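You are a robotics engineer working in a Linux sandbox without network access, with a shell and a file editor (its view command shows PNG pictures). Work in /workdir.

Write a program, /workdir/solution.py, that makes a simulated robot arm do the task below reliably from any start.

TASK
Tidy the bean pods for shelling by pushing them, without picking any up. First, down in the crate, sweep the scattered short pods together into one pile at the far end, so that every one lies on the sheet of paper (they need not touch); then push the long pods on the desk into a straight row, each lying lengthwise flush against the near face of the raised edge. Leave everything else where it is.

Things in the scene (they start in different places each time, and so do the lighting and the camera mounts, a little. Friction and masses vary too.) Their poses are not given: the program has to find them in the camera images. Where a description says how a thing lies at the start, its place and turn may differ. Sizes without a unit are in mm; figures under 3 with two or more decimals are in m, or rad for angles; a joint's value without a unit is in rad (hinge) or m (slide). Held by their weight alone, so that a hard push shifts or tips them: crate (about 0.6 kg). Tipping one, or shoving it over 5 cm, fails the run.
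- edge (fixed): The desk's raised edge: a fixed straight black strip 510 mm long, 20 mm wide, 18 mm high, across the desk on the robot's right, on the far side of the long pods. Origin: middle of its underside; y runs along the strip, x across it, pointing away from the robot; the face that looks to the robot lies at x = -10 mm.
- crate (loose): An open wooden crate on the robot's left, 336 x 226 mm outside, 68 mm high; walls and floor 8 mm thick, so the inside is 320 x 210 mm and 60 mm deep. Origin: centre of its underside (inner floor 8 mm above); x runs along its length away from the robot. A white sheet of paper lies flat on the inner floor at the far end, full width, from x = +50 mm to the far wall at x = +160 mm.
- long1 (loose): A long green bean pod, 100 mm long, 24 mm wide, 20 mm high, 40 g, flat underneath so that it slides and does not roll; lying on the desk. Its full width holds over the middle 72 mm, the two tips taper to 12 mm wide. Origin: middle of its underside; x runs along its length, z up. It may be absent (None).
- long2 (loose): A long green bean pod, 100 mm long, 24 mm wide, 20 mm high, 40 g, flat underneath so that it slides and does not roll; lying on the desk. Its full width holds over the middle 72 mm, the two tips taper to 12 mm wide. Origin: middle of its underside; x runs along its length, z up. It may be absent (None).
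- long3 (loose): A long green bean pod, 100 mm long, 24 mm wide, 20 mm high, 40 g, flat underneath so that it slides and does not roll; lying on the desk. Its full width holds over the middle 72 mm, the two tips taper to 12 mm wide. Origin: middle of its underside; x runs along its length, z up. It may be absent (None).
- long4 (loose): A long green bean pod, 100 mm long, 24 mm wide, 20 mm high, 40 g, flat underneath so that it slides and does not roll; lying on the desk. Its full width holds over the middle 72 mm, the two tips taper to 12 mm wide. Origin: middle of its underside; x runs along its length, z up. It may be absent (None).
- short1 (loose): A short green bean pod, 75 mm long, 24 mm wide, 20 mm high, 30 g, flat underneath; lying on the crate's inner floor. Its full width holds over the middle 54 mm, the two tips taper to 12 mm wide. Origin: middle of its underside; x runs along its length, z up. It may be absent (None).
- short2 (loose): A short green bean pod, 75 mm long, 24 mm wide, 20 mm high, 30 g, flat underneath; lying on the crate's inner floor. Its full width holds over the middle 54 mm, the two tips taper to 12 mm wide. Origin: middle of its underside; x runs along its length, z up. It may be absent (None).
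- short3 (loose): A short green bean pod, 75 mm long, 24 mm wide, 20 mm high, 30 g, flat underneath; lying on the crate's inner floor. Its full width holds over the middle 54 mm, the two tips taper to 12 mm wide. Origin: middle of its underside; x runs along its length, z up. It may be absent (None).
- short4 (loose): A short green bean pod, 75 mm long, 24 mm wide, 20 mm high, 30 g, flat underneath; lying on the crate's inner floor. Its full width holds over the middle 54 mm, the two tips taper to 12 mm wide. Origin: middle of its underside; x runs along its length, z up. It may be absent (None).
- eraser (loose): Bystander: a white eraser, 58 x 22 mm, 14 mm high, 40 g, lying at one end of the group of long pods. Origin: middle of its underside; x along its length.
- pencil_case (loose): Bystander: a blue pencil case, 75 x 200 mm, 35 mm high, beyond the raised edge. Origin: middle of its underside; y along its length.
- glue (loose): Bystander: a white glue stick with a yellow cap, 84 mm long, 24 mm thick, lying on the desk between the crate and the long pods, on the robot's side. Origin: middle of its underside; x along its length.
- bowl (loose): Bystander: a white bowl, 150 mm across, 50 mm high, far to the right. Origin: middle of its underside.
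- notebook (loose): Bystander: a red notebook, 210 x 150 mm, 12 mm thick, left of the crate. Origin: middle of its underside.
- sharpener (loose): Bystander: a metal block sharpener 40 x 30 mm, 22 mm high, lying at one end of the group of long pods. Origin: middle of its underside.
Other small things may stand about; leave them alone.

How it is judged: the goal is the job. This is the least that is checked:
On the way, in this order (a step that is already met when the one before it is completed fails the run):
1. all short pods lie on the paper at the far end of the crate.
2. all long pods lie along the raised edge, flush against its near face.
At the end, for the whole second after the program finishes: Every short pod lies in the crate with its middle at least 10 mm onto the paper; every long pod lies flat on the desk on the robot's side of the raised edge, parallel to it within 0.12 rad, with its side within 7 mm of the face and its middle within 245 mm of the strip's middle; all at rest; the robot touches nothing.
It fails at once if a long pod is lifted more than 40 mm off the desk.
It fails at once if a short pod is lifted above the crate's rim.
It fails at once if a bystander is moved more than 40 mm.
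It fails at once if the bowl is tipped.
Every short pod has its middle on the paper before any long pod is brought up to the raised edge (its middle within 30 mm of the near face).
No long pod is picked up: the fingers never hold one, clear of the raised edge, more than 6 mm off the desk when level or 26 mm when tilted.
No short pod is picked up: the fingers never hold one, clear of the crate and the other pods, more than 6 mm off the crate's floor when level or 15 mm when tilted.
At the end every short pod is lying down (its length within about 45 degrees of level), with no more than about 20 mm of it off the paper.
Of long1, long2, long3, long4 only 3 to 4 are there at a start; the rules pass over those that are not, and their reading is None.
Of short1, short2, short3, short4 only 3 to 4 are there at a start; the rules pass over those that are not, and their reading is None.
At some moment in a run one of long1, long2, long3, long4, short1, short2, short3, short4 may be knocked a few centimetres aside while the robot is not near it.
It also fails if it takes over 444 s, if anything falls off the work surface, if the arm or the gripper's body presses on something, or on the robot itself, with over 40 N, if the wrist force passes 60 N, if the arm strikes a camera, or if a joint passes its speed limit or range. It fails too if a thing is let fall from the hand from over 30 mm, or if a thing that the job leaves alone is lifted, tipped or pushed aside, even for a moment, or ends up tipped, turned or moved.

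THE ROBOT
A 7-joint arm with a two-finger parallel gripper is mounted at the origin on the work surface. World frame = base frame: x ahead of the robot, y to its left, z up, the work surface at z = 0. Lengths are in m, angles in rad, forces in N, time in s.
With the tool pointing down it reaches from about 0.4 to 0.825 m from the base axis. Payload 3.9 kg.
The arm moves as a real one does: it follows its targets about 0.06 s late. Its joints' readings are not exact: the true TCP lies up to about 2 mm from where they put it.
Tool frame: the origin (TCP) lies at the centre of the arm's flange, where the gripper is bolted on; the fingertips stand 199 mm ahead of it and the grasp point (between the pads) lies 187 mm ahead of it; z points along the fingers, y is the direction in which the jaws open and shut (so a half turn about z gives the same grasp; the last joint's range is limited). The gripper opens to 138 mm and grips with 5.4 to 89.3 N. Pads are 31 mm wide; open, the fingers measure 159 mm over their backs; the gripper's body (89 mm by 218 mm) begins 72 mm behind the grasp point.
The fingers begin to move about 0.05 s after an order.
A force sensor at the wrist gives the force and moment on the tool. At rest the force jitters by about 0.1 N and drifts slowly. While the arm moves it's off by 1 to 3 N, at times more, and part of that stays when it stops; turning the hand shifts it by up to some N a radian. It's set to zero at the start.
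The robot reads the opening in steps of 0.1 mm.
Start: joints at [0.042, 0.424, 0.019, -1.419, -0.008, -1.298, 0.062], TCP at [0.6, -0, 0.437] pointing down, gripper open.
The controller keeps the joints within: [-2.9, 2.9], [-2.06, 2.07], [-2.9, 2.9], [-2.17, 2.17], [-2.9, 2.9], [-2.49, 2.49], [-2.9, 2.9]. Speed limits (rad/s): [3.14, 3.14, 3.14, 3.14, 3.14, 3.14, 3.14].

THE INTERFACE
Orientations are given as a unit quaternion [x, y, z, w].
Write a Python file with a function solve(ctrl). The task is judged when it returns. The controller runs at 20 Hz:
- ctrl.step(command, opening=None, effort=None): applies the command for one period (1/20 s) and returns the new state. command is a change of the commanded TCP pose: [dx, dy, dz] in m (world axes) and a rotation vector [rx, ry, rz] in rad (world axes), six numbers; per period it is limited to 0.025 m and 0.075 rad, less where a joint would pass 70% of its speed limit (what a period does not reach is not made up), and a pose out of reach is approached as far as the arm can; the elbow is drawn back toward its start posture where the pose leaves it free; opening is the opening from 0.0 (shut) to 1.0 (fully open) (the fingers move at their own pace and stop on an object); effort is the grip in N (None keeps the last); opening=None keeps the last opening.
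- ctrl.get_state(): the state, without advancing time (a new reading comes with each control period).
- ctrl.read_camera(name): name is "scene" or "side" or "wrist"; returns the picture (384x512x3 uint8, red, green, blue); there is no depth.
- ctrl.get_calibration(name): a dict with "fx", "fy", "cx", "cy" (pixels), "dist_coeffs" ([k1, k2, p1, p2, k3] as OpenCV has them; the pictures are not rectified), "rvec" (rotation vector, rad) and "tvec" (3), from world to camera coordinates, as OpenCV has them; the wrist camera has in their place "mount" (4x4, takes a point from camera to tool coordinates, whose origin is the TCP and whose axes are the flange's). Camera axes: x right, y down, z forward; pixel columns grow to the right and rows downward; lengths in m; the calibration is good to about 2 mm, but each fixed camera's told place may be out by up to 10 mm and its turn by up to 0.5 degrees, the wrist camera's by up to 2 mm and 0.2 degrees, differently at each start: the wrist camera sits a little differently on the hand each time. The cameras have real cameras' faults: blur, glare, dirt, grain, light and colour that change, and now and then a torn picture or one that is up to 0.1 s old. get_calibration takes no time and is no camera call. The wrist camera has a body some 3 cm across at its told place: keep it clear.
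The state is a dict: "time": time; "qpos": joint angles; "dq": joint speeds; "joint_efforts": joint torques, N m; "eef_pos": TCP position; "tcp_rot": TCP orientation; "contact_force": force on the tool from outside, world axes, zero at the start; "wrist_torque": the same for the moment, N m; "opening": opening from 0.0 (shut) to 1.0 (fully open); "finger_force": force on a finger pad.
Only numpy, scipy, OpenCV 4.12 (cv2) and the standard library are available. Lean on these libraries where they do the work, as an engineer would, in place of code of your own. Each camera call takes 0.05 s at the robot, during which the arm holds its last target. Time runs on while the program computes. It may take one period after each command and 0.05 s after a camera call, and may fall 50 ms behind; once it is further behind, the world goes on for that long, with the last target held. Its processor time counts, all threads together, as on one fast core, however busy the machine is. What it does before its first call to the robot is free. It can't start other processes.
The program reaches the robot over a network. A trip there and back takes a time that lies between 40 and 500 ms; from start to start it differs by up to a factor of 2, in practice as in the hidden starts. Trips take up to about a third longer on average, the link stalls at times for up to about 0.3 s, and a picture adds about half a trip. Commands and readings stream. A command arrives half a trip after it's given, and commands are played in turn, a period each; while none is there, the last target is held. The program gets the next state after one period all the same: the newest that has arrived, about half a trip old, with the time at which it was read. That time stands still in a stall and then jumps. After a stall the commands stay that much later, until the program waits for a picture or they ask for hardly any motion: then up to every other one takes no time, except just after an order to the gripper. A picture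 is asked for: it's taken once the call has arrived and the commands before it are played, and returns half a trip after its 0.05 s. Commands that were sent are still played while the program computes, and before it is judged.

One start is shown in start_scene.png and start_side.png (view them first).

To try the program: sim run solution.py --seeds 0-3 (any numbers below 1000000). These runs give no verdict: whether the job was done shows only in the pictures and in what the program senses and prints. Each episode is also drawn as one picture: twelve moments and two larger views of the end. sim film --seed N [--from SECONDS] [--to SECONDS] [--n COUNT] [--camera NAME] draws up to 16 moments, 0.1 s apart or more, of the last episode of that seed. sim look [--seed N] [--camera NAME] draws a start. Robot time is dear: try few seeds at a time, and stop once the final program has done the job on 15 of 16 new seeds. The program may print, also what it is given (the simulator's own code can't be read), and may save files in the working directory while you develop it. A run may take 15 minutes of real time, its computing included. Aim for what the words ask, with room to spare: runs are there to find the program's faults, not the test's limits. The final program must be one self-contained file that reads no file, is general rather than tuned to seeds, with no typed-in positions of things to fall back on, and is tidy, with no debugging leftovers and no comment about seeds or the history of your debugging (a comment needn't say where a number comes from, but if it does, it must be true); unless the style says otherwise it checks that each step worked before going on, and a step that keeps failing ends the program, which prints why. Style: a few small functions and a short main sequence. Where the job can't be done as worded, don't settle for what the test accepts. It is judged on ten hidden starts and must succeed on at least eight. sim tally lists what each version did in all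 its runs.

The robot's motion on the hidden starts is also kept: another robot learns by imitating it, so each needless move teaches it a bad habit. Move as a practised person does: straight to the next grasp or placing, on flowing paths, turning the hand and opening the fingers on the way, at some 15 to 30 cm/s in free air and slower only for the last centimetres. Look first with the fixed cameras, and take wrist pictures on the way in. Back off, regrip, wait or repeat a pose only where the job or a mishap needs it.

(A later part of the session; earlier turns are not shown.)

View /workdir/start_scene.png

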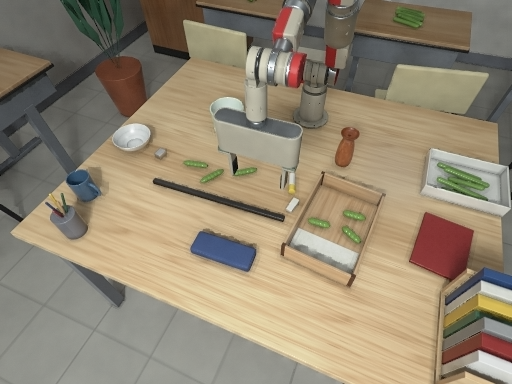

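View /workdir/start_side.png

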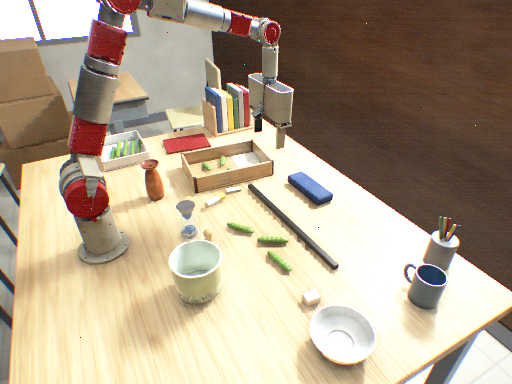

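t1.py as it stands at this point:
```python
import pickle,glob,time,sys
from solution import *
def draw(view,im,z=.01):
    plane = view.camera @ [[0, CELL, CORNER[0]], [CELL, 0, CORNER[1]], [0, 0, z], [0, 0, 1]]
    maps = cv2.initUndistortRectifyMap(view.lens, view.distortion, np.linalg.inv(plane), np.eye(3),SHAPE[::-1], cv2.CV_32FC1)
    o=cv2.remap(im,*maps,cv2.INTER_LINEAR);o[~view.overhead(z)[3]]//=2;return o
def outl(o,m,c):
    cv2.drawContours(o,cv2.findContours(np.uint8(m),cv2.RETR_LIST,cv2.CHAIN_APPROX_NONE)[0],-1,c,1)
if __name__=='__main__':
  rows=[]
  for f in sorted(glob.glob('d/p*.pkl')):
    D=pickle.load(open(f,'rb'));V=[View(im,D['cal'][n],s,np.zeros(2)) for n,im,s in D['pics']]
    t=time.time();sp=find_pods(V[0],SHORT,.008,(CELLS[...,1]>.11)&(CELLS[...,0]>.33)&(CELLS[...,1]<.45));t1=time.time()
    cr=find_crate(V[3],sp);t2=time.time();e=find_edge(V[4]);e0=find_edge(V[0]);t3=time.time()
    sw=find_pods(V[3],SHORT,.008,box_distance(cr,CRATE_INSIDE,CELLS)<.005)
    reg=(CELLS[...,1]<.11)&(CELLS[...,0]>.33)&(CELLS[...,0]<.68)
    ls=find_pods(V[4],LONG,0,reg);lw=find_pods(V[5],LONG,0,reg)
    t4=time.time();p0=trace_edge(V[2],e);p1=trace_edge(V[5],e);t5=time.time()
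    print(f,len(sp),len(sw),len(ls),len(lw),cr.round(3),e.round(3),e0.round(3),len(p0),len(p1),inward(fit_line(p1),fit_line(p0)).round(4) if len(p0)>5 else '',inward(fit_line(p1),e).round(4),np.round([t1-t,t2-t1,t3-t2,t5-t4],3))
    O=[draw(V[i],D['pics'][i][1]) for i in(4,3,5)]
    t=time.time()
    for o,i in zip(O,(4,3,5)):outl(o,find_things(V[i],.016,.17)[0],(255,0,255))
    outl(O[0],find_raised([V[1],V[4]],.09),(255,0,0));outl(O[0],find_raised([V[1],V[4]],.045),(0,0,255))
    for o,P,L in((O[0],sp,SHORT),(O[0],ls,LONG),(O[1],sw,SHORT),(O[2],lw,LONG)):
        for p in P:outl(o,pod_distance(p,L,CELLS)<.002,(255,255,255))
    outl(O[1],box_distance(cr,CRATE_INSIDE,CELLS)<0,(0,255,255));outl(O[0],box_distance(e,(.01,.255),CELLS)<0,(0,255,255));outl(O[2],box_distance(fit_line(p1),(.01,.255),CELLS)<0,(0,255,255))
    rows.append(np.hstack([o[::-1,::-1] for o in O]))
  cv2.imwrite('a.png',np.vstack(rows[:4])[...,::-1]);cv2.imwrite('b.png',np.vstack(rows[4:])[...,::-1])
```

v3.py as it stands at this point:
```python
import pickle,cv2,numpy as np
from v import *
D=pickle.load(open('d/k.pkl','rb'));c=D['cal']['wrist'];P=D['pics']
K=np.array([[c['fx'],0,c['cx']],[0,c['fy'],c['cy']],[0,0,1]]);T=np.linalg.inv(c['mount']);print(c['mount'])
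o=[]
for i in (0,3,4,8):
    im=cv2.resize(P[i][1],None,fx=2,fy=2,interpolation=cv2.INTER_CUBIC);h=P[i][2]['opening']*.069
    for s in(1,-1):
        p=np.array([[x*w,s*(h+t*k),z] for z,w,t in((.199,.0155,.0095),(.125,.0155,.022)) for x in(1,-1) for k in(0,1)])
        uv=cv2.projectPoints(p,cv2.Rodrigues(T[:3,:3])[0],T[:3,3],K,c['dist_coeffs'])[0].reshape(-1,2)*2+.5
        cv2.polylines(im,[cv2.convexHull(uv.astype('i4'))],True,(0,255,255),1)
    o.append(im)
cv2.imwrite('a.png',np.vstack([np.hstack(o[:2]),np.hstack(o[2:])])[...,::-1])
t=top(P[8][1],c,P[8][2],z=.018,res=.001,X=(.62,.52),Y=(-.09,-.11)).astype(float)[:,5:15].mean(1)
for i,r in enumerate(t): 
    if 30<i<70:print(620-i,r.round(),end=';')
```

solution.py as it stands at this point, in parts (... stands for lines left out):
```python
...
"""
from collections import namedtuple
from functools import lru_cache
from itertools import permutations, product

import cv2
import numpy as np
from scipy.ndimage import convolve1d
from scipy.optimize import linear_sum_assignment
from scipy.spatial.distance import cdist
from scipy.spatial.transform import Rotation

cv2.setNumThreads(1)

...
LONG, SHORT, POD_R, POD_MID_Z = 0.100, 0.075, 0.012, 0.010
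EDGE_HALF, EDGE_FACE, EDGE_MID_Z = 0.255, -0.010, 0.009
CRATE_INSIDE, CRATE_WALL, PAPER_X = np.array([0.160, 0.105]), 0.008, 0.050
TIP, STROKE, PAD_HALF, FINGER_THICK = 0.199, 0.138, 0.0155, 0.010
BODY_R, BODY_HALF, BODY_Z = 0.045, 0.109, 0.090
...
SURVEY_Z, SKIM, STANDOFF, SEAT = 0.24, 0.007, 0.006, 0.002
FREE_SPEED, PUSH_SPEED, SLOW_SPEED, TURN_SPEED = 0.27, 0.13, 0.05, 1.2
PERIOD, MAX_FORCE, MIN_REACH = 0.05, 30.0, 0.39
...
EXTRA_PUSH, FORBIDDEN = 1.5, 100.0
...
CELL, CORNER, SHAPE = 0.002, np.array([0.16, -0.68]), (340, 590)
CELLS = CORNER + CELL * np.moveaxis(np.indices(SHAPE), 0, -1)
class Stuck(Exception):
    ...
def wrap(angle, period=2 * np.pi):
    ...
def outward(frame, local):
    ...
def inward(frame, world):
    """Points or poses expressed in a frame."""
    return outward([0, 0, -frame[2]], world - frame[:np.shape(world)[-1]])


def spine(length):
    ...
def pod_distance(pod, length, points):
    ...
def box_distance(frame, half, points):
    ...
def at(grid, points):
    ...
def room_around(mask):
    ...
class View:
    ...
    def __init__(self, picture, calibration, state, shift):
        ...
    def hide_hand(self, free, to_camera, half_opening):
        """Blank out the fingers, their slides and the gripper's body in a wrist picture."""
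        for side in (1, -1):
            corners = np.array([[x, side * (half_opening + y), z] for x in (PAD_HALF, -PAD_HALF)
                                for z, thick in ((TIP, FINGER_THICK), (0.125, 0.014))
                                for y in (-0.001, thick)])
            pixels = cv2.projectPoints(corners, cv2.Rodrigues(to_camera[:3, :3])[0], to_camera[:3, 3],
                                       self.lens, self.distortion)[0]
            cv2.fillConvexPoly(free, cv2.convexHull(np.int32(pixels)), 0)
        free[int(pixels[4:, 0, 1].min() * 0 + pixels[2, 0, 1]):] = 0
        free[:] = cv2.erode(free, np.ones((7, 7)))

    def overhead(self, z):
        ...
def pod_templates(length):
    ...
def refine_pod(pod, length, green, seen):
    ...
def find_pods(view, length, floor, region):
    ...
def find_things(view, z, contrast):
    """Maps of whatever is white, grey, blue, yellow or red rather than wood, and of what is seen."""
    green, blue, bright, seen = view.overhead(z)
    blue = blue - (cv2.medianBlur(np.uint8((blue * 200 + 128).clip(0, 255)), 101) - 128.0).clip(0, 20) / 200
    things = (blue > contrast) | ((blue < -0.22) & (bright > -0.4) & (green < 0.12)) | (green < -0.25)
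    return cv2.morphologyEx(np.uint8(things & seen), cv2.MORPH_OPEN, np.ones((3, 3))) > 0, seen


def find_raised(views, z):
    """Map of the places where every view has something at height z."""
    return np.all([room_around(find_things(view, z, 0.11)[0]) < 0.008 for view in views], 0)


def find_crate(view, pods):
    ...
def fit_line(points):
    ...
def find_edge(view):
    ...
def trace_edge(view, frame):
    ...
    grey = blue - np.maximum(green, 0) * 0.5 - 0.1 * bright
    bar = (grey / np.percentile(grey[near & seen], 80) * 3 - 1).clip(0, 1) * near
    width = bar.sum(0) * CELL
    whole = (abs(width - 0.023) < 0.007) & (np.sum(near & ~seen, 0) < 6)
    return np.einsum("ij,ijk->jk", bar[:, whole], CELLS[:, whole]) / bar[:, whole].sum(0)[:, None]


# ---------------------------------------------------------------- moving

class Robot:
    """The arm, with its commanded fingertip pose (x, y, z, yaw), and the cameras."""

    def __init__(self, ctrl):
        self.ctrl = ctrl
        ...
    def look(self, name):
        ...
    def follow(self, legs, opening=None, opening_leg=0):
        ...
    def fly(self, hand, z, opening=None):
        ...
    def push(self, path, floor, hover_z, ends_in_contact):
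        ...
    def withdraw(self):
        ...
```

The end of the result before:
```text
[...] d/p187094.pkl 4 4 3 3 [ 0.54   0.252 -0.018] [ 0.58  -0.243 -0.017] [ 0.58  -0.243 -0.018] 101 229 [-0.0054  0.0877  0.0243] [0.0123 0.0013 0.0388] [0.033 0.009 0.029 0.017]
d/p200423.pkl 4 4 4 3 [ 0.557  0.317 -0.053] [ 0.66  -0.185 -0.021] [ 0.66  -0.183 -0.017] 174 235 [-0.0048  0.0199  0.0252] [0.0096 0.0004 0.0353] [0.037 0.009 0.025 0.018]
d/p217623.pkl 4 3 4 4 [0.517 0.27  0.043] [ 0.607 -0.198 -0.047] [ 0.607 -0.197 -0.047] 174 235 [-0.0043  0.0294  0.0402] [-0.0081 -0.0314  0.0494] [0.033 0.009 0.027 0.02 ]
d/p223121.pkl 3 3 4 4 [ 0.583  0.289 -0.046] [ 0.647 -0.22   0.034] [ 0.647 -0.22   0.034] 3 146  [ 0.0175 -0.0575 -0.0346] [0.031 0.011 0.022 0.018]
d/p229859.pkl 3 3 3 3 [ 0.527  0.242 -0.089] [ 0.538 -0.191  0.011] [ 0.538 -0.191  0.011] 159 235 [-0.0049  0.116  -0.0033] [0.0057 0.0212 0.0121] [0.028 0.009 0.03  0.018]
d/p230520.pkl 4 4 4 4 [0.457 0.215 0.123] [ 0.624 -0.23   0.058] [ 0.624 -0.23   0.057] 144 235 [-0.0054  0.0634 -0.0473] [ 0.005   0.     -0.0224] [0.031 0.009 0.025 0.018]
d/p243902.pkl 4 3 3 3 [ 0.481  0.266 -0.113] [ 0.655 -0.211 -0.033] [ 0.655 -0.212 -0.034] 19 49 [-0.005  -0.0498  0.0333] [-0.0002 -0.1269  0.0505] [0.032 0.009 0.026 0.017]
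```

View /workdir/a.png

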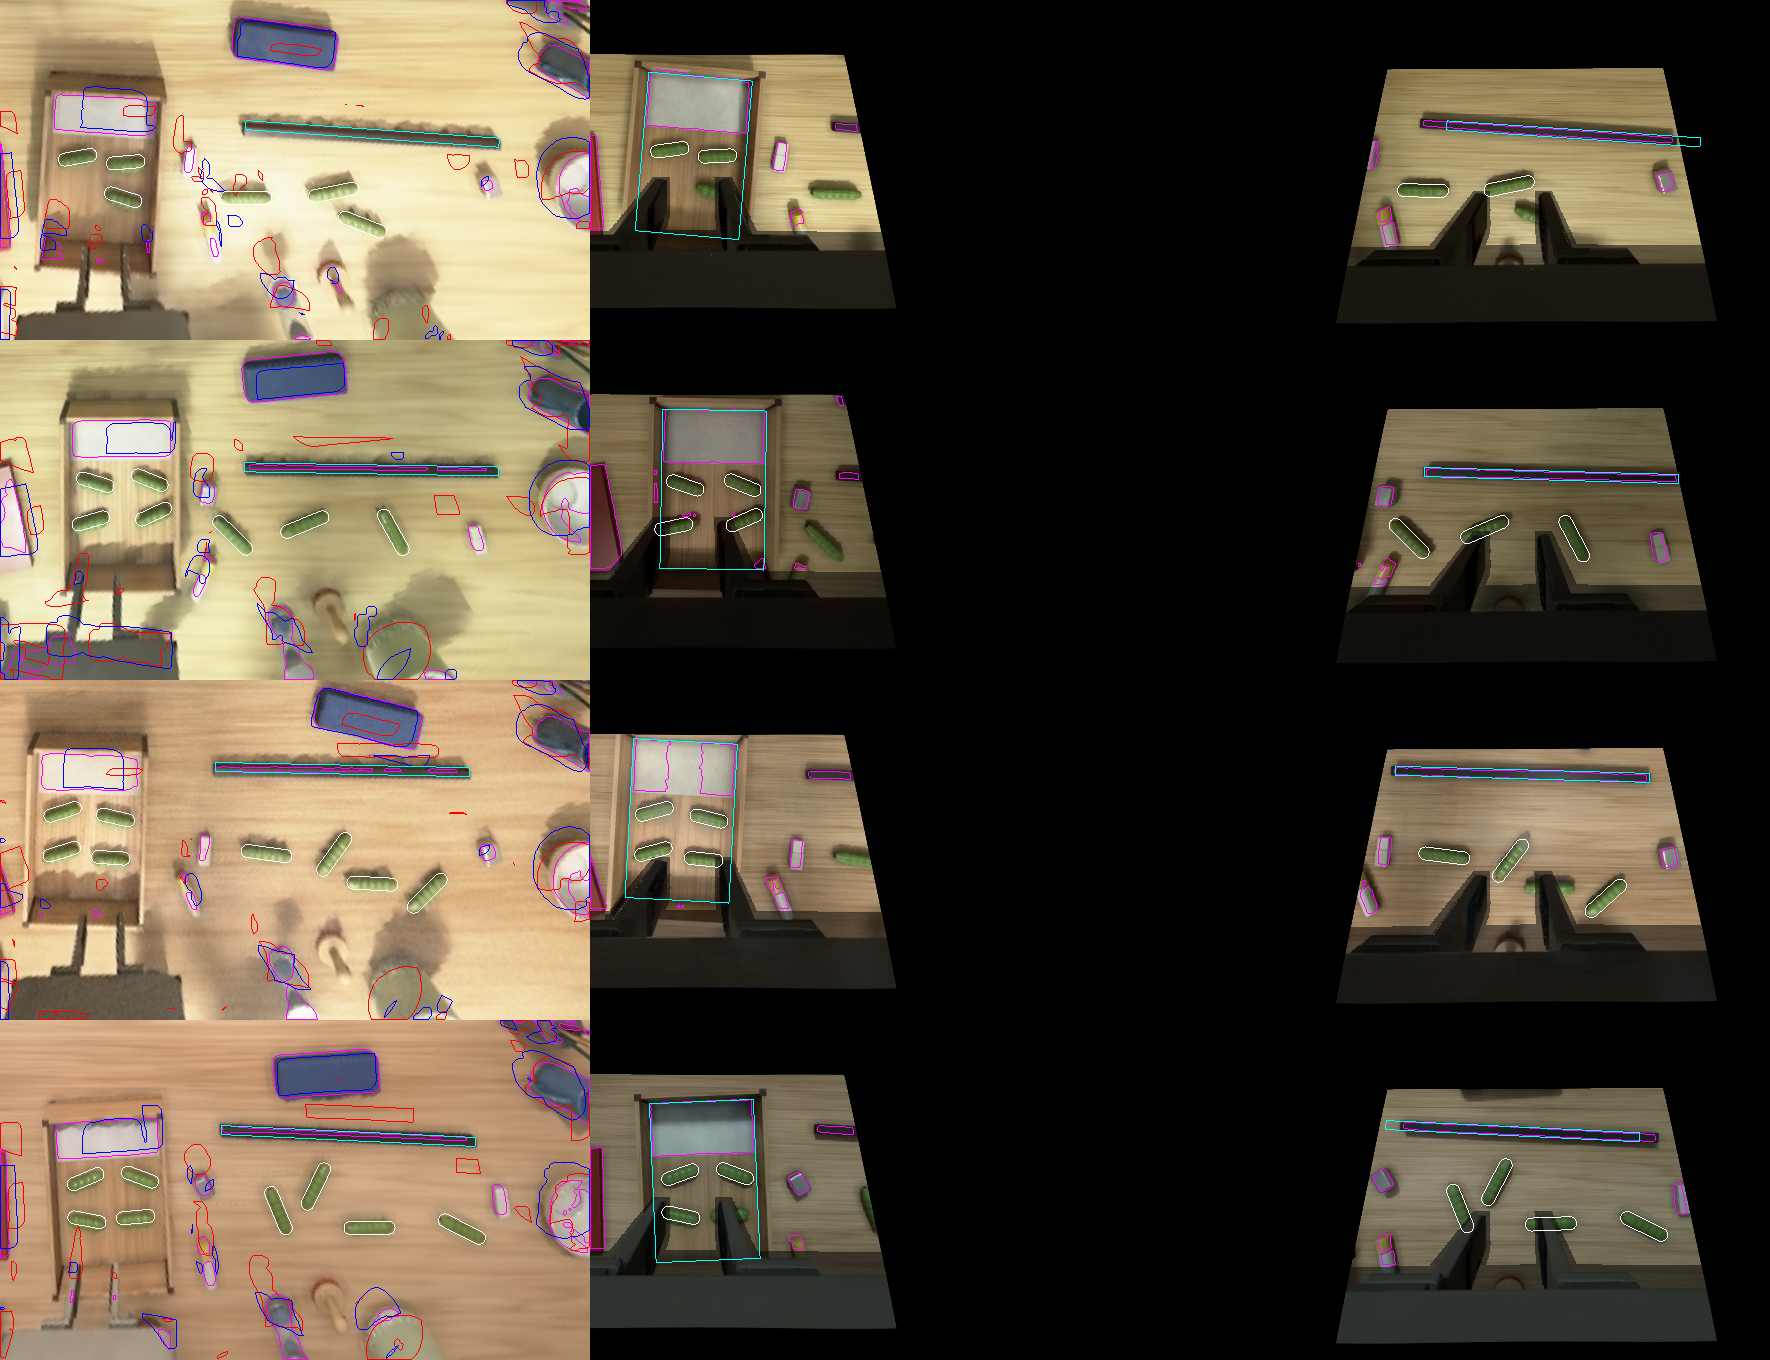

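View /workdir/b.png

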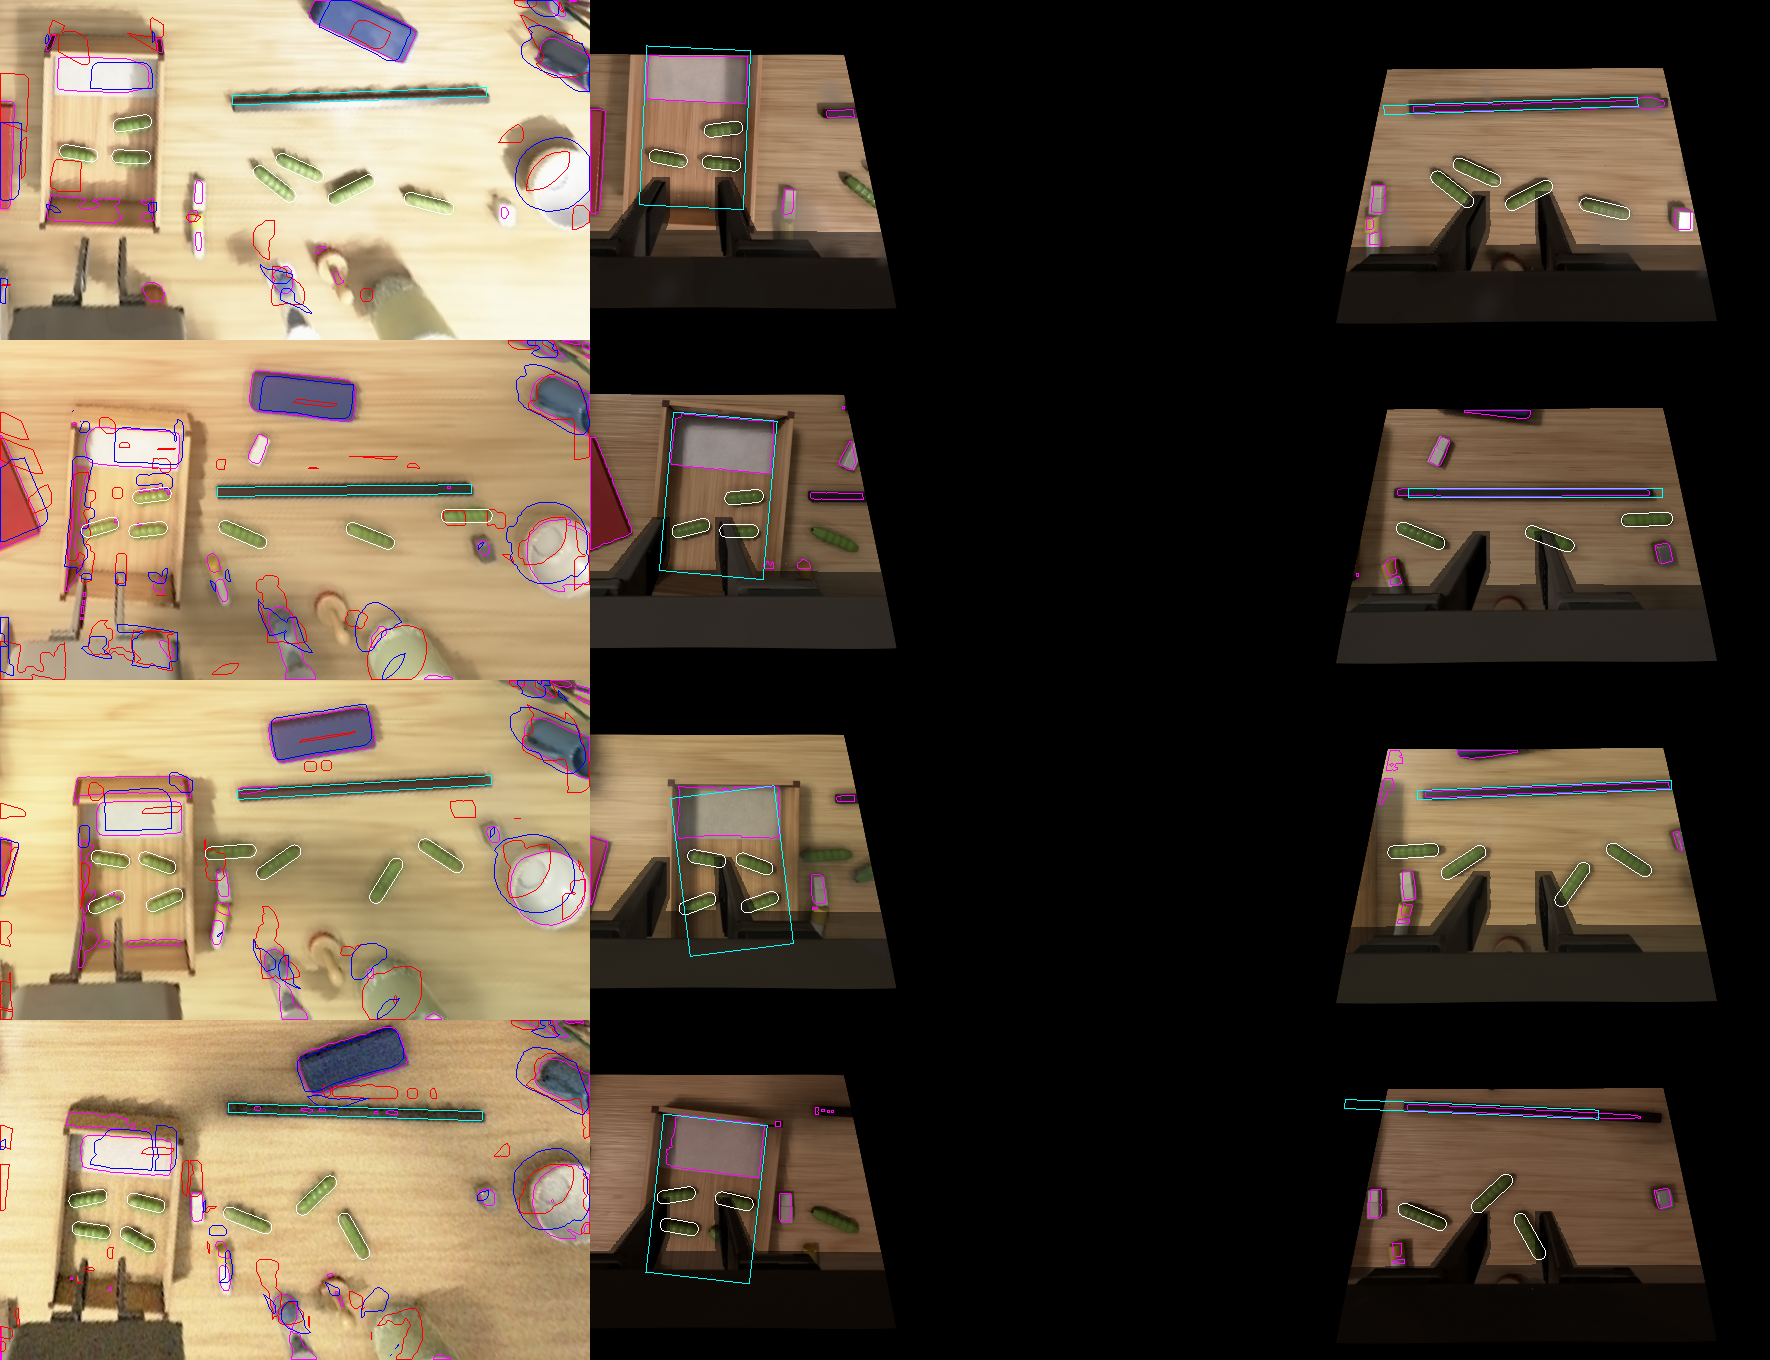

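```bash
cd /workdir; cat > ed1.py <<'E'
s=open('solution.py').read()
s=s.replace('''    return outward([0, 0, -frame[2]], world - frame[:np.shape(world)[-1]])''','''    return outward([0, 0, -frame[2]], world - np.append(frame[:2], 0)[:np.shape(world)[-1]])''')
s=s.replace("free[int(pixels[4:, 0, 1].min() * 0 + pixels[2, 0, 1]):] = 0","free[int(pixels[2, 0, 1]):] = 0")
s=s.replace("from scipy.ndimage import convolve1d","from scipy.ndimage import convolve1d, map_coordinates")
a=s.index('def find_raised');b=s.index('# ---------------------------------------------------------------- moving')
s=s[:a]+'''def find_raised(views, heights, width):
    """Map of the things of a given least width that every view shows at all the given heights."""
    solid = np.ones(SHAPE, np.uint8)
    for view, z in product(views, heights):
        green, blue, bright, _ = view.overhead(z)
        solid &= room_around((green > 0.05) | (blue > 0.11) | (bright < -0.45)) < 0.006
    disc = cv2.getStructuringElement(cv2.MORPH_ELLIPSE, (round(width / CELL),) * 2)
    return cv2.morphologyEx(solid, cv2.MORPH_OPEN, disc) > 0


def fit_outline(layer, seen, frame, spans, corners):
    """The pose, within spans of a frame, at which the layer best steps up across a polygon's sides.

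    Returns it with the mean height of that step.
    """
    corners = np.array(corners)
    sides = np.diff(corners, axis=0)
    lengths = np.linalg.norm(sides, axis=1)
    counts = np.int32(lengths / 0.012) + 2
    points = np.vstack([np.linspace(c, c + s, n + 2)[1:-1] for c, s, n in zip(corners, sides, counts)])
    normals = np.repeat(sides[:, ::-1] * [-1, 1] / lengths[:, None], counts, 0)
    spans, layer = np.array(spans), np.where(seen, layer, np.nan)
    for count in (15, 7, 7, 7):
        axes = [np.linspace(-span, span, count if span else 1) for span in spans]
        poses = outward(frame, np.array(list(product(*axes))))
        spans = spans * 2.6 / (count - 1)
        gap = np.clip(spans[0], 0.003, 0.009)
        inside, outside = (map_coordinates(layer, (outward(poses[:, None], points + d * normals) - CORNER).T / CELL,
                                           order=1, cval=np.nan, prefilter=False) for d in (gap, -gap))
        step = np.nan_to_num(inside - outside).mean(0)
        frame = poses[step.argmax()]
    return frame, step.max()


def find_crate(view, rough):
    """The crate's pose, from the outline of the paper."""
    _, blue, _, seen = view.overhead(CRATE_WALL)
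    far, side = CRATE_INSIDE
    frame, step = fit_outline(blue, seen, rough, (0.056, 0.056, 0.2),
                              [(far, side), (PAPER_X, side), (PAPER_X, -side), (far, -side)])
    if step < 0.06:
        raise Stuck("the paper is not to be seen")
    return frame


def fit_edge(view, rough, spans):
    """The raised edge's pose, from its dark, grey outline, and how clearly that shows."""
    _, blue, bright, seen = view.overhead(EDGE_MID_Z)
    eye = -view.camera[:, :3].T @ view.camera[:, 3]
    half = -EDGE_FACE + EDGE_MID_Z * abs(inward(rough, eye[:2])[0]) / eye[2]
    outline = np.array([(-1, -1), (1, -1), (1, 1), (-1, 1), (-1, -1)]) * [half, EDGE_HALF]
    return fit_outline(blue - 0.5 * bright, seen, rough, spans, outline)


def find_edge(view):
    """Rough pose of the raised edge, sought over the whole desk: its longest dark bar."""
    _, _, bright, seen = view.overhead(EDGE_MID_Z)
    dark = cv2.morphologyEx(bright, cv2.MORPH_BLACKHAT, np.ones((21, 1))) * seen
    along = cv2.blur(cv2.dilate(dark.clip(0, 0.6), np.ones((13, 1))), (round(2 * EDGE_HALF / CELL), 1),
                     borderType=cv2.BORDER_CONSTANT) * (CELLS[..., 1] < 0)
    middle = CELLS[np.unravel_index(along.argmax(), SHAPE)]
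    frame, step = fit_edge(view, np.append(middle, 0), (0.035, 0.07, 0.14))
    if step < 0.1:
        raise Stuck("the raised edge is not to be seen")
    return frame


'''+s[b:]
open('solution.py','w').write(s)
s=open('t1.py').read()
s=s.replace("find_crate(V[3],sp)","find_crate(V[3],np.append(sp[:,:2].mean(0)+[.025,0],0))")
s=s.replace("p0=trace_edge(V[2],e);p1=trace_edge(V[5],e)","p0,s0=fit_edge(V[2],e,(.025,0,.03));p1,s1=fit_edge(V[5],e,(.025,0,.03))")
s=s.replace("len(p0),len(p1),inward(fit_line(p1),fit_line(p0)).round(4) if len(p0)>5 else '',inward(fit_line(p1),e).round(4)","round(s0,2),round(s1,2),inward(p1,p0).round(4),inward(p1,e).round(4)").replace("fit_line(p1)","p1")
s=s.replace("V[4]],.09)","V[4]],(.015,.05,.09),.014)").replace("V[4]],.045)","V[4]],(.025,.045),.05)")
s+='''
  D=pickle.load(open('d/k.pkl','rb'))
  for n,im,st in D['pics'][:9]:
    v=View(im,D['cal'][n],st,0);print(st['eef_pos'].round(3),fit_edge(v,np.array([.571,-.246,-.069]),(.02,0,.03)))
'''
open('t1.py','w').write(s)
E
python3 ed1.py; python3 t1.py
```

View /workdir/a.png

View /workdir/b.png

```text
d/p184915.pkl 3 2 3 2 [ 0.528  0.291 -0.086] [ 0.569 -0.242 -0.05 ] [ 0.569 -0.242 -0.05 ] 0.23 0.44 [-0.0031 -0.0001 -0.0012] [-0.0063 -0.0001  0.0204] [0.05  0.049 0.21  0.028]
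d/p187094.pkl 4 4 3 3 [ 0.541  0.252 -0.02 ] [ 0.581 -0.244 -0.009] [ 0.581 -0.244 -0.01 ] 0.29 0.52 [-0.0036 -0.0001  0.0055] [0.0127 0.0003 0.0201] [0.035 0.022 0.1   0.018]
d/p200423.pkl 4 4 4 3 [ 0.559  0.317 -0.055] [ 0.658 -0.184 -0.003] [ 0.658 -0.183 -0.007] 0.33 0.42 [-0.0048 -0.0001 -0.0056] [0.0074 0.0002 0.0254] [0.039 0.022 0.1   0.018]
d/p217623.pkl 4 3 4 4 [0.518 0.27  0.044] [ 0.609 -0.197 -0.04 ] [ 0.608 -0.197 -0.04 ] 0.37 0.55 [-0.0047 -0.0001 -0.0071] [-0.0063 -0.0001  0.0086] [0.034 0.026 0.102 0.018]
d/p223121.pkl 3 3 4 4 [ 0.584  0.289 -0.041] [ 0.636 -0.222  0.035] [ 0.635 -0.222  0.035] 0.25 0.42 [-0.0058 -0.0001 -0.0035] [0.0078 0.0001 0.0083] [0.029 0.022 0.102 0.017]
d/p229859.pkl 3 3 3 3 [ 0.528  0.243 -0.094] [ 0.54  -0.189  0.015] [ 0.54  -0.188  0.015] 0.29 0.5 [-0.004  -0.     -0.0096] [0.0083 0.0001 0.0152] [0.029 0.022 0.097 0.017]
d/p230520.pkl 4 4 4 4 [ 0.469  0.221 -0.005] [ 0.625 -0.23   0.058] [ 0.625 -0.229  0.056] 0.27 0.49 [-0.0051 -0.0001 -0.0043] [0.0065 0.0001 0.0176] [0.033 0.021 0.103 0.018]
d/p243902.pkl 4 3 3 3 [ 0.482  0.266 -0.119] [ 0.655 -0.212 -0.025] [ 0.656 -0.212 -0.027] 0.37 0.5 [-0.005  -0.0002 -0.0052] [ 0.0009 -0.      0.0187] [0.033 0.022 0.1   0.017]
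[ 0.55  -0.031  0.261] (array([ 0.5639185 , -0.24546452, -0.0299681 ]), np.float32(0.2799886))
[0.4   0.001 0.26 ] (array([ 0.54505729, -0.2440115 , -0.1080319 ]), np.float32(0.0))
[ 0.35  -0.     0.261] (array([ 0.54505729, -0.2440115 , -0.1080319 ]), np.float32(0.0))
[ 0.539 -0.101  0.257] (array([ 0.56529931, -0.24560603, -0.03342857]), np.float32(0.28640777))
[ 0.542 -0.098  0.262] (array([ 0.56529931, -0.24560603, -0.03297254]), np.float32(0.34482688))
[ 0.54  -0.101  0.203] (array([ 0.56391825, -0.24547082, -0.03425381]), np.float32(0.2618762))
[ 0.542 -0.1    0.204] (array([ 0.56445437, -0.24549105, -0.03425381]), np.float32(0.24862541))
[ 0.542 -0.1    0.204] (array([ 0.56445437, -0.24549105, -0.03425381]), np.float32(0.24948402))
[ 0.544 -0.1    0.205] (array([ 0.56492284, -0.24551619, -0.03425381]), np.float32(0.23818187))
```

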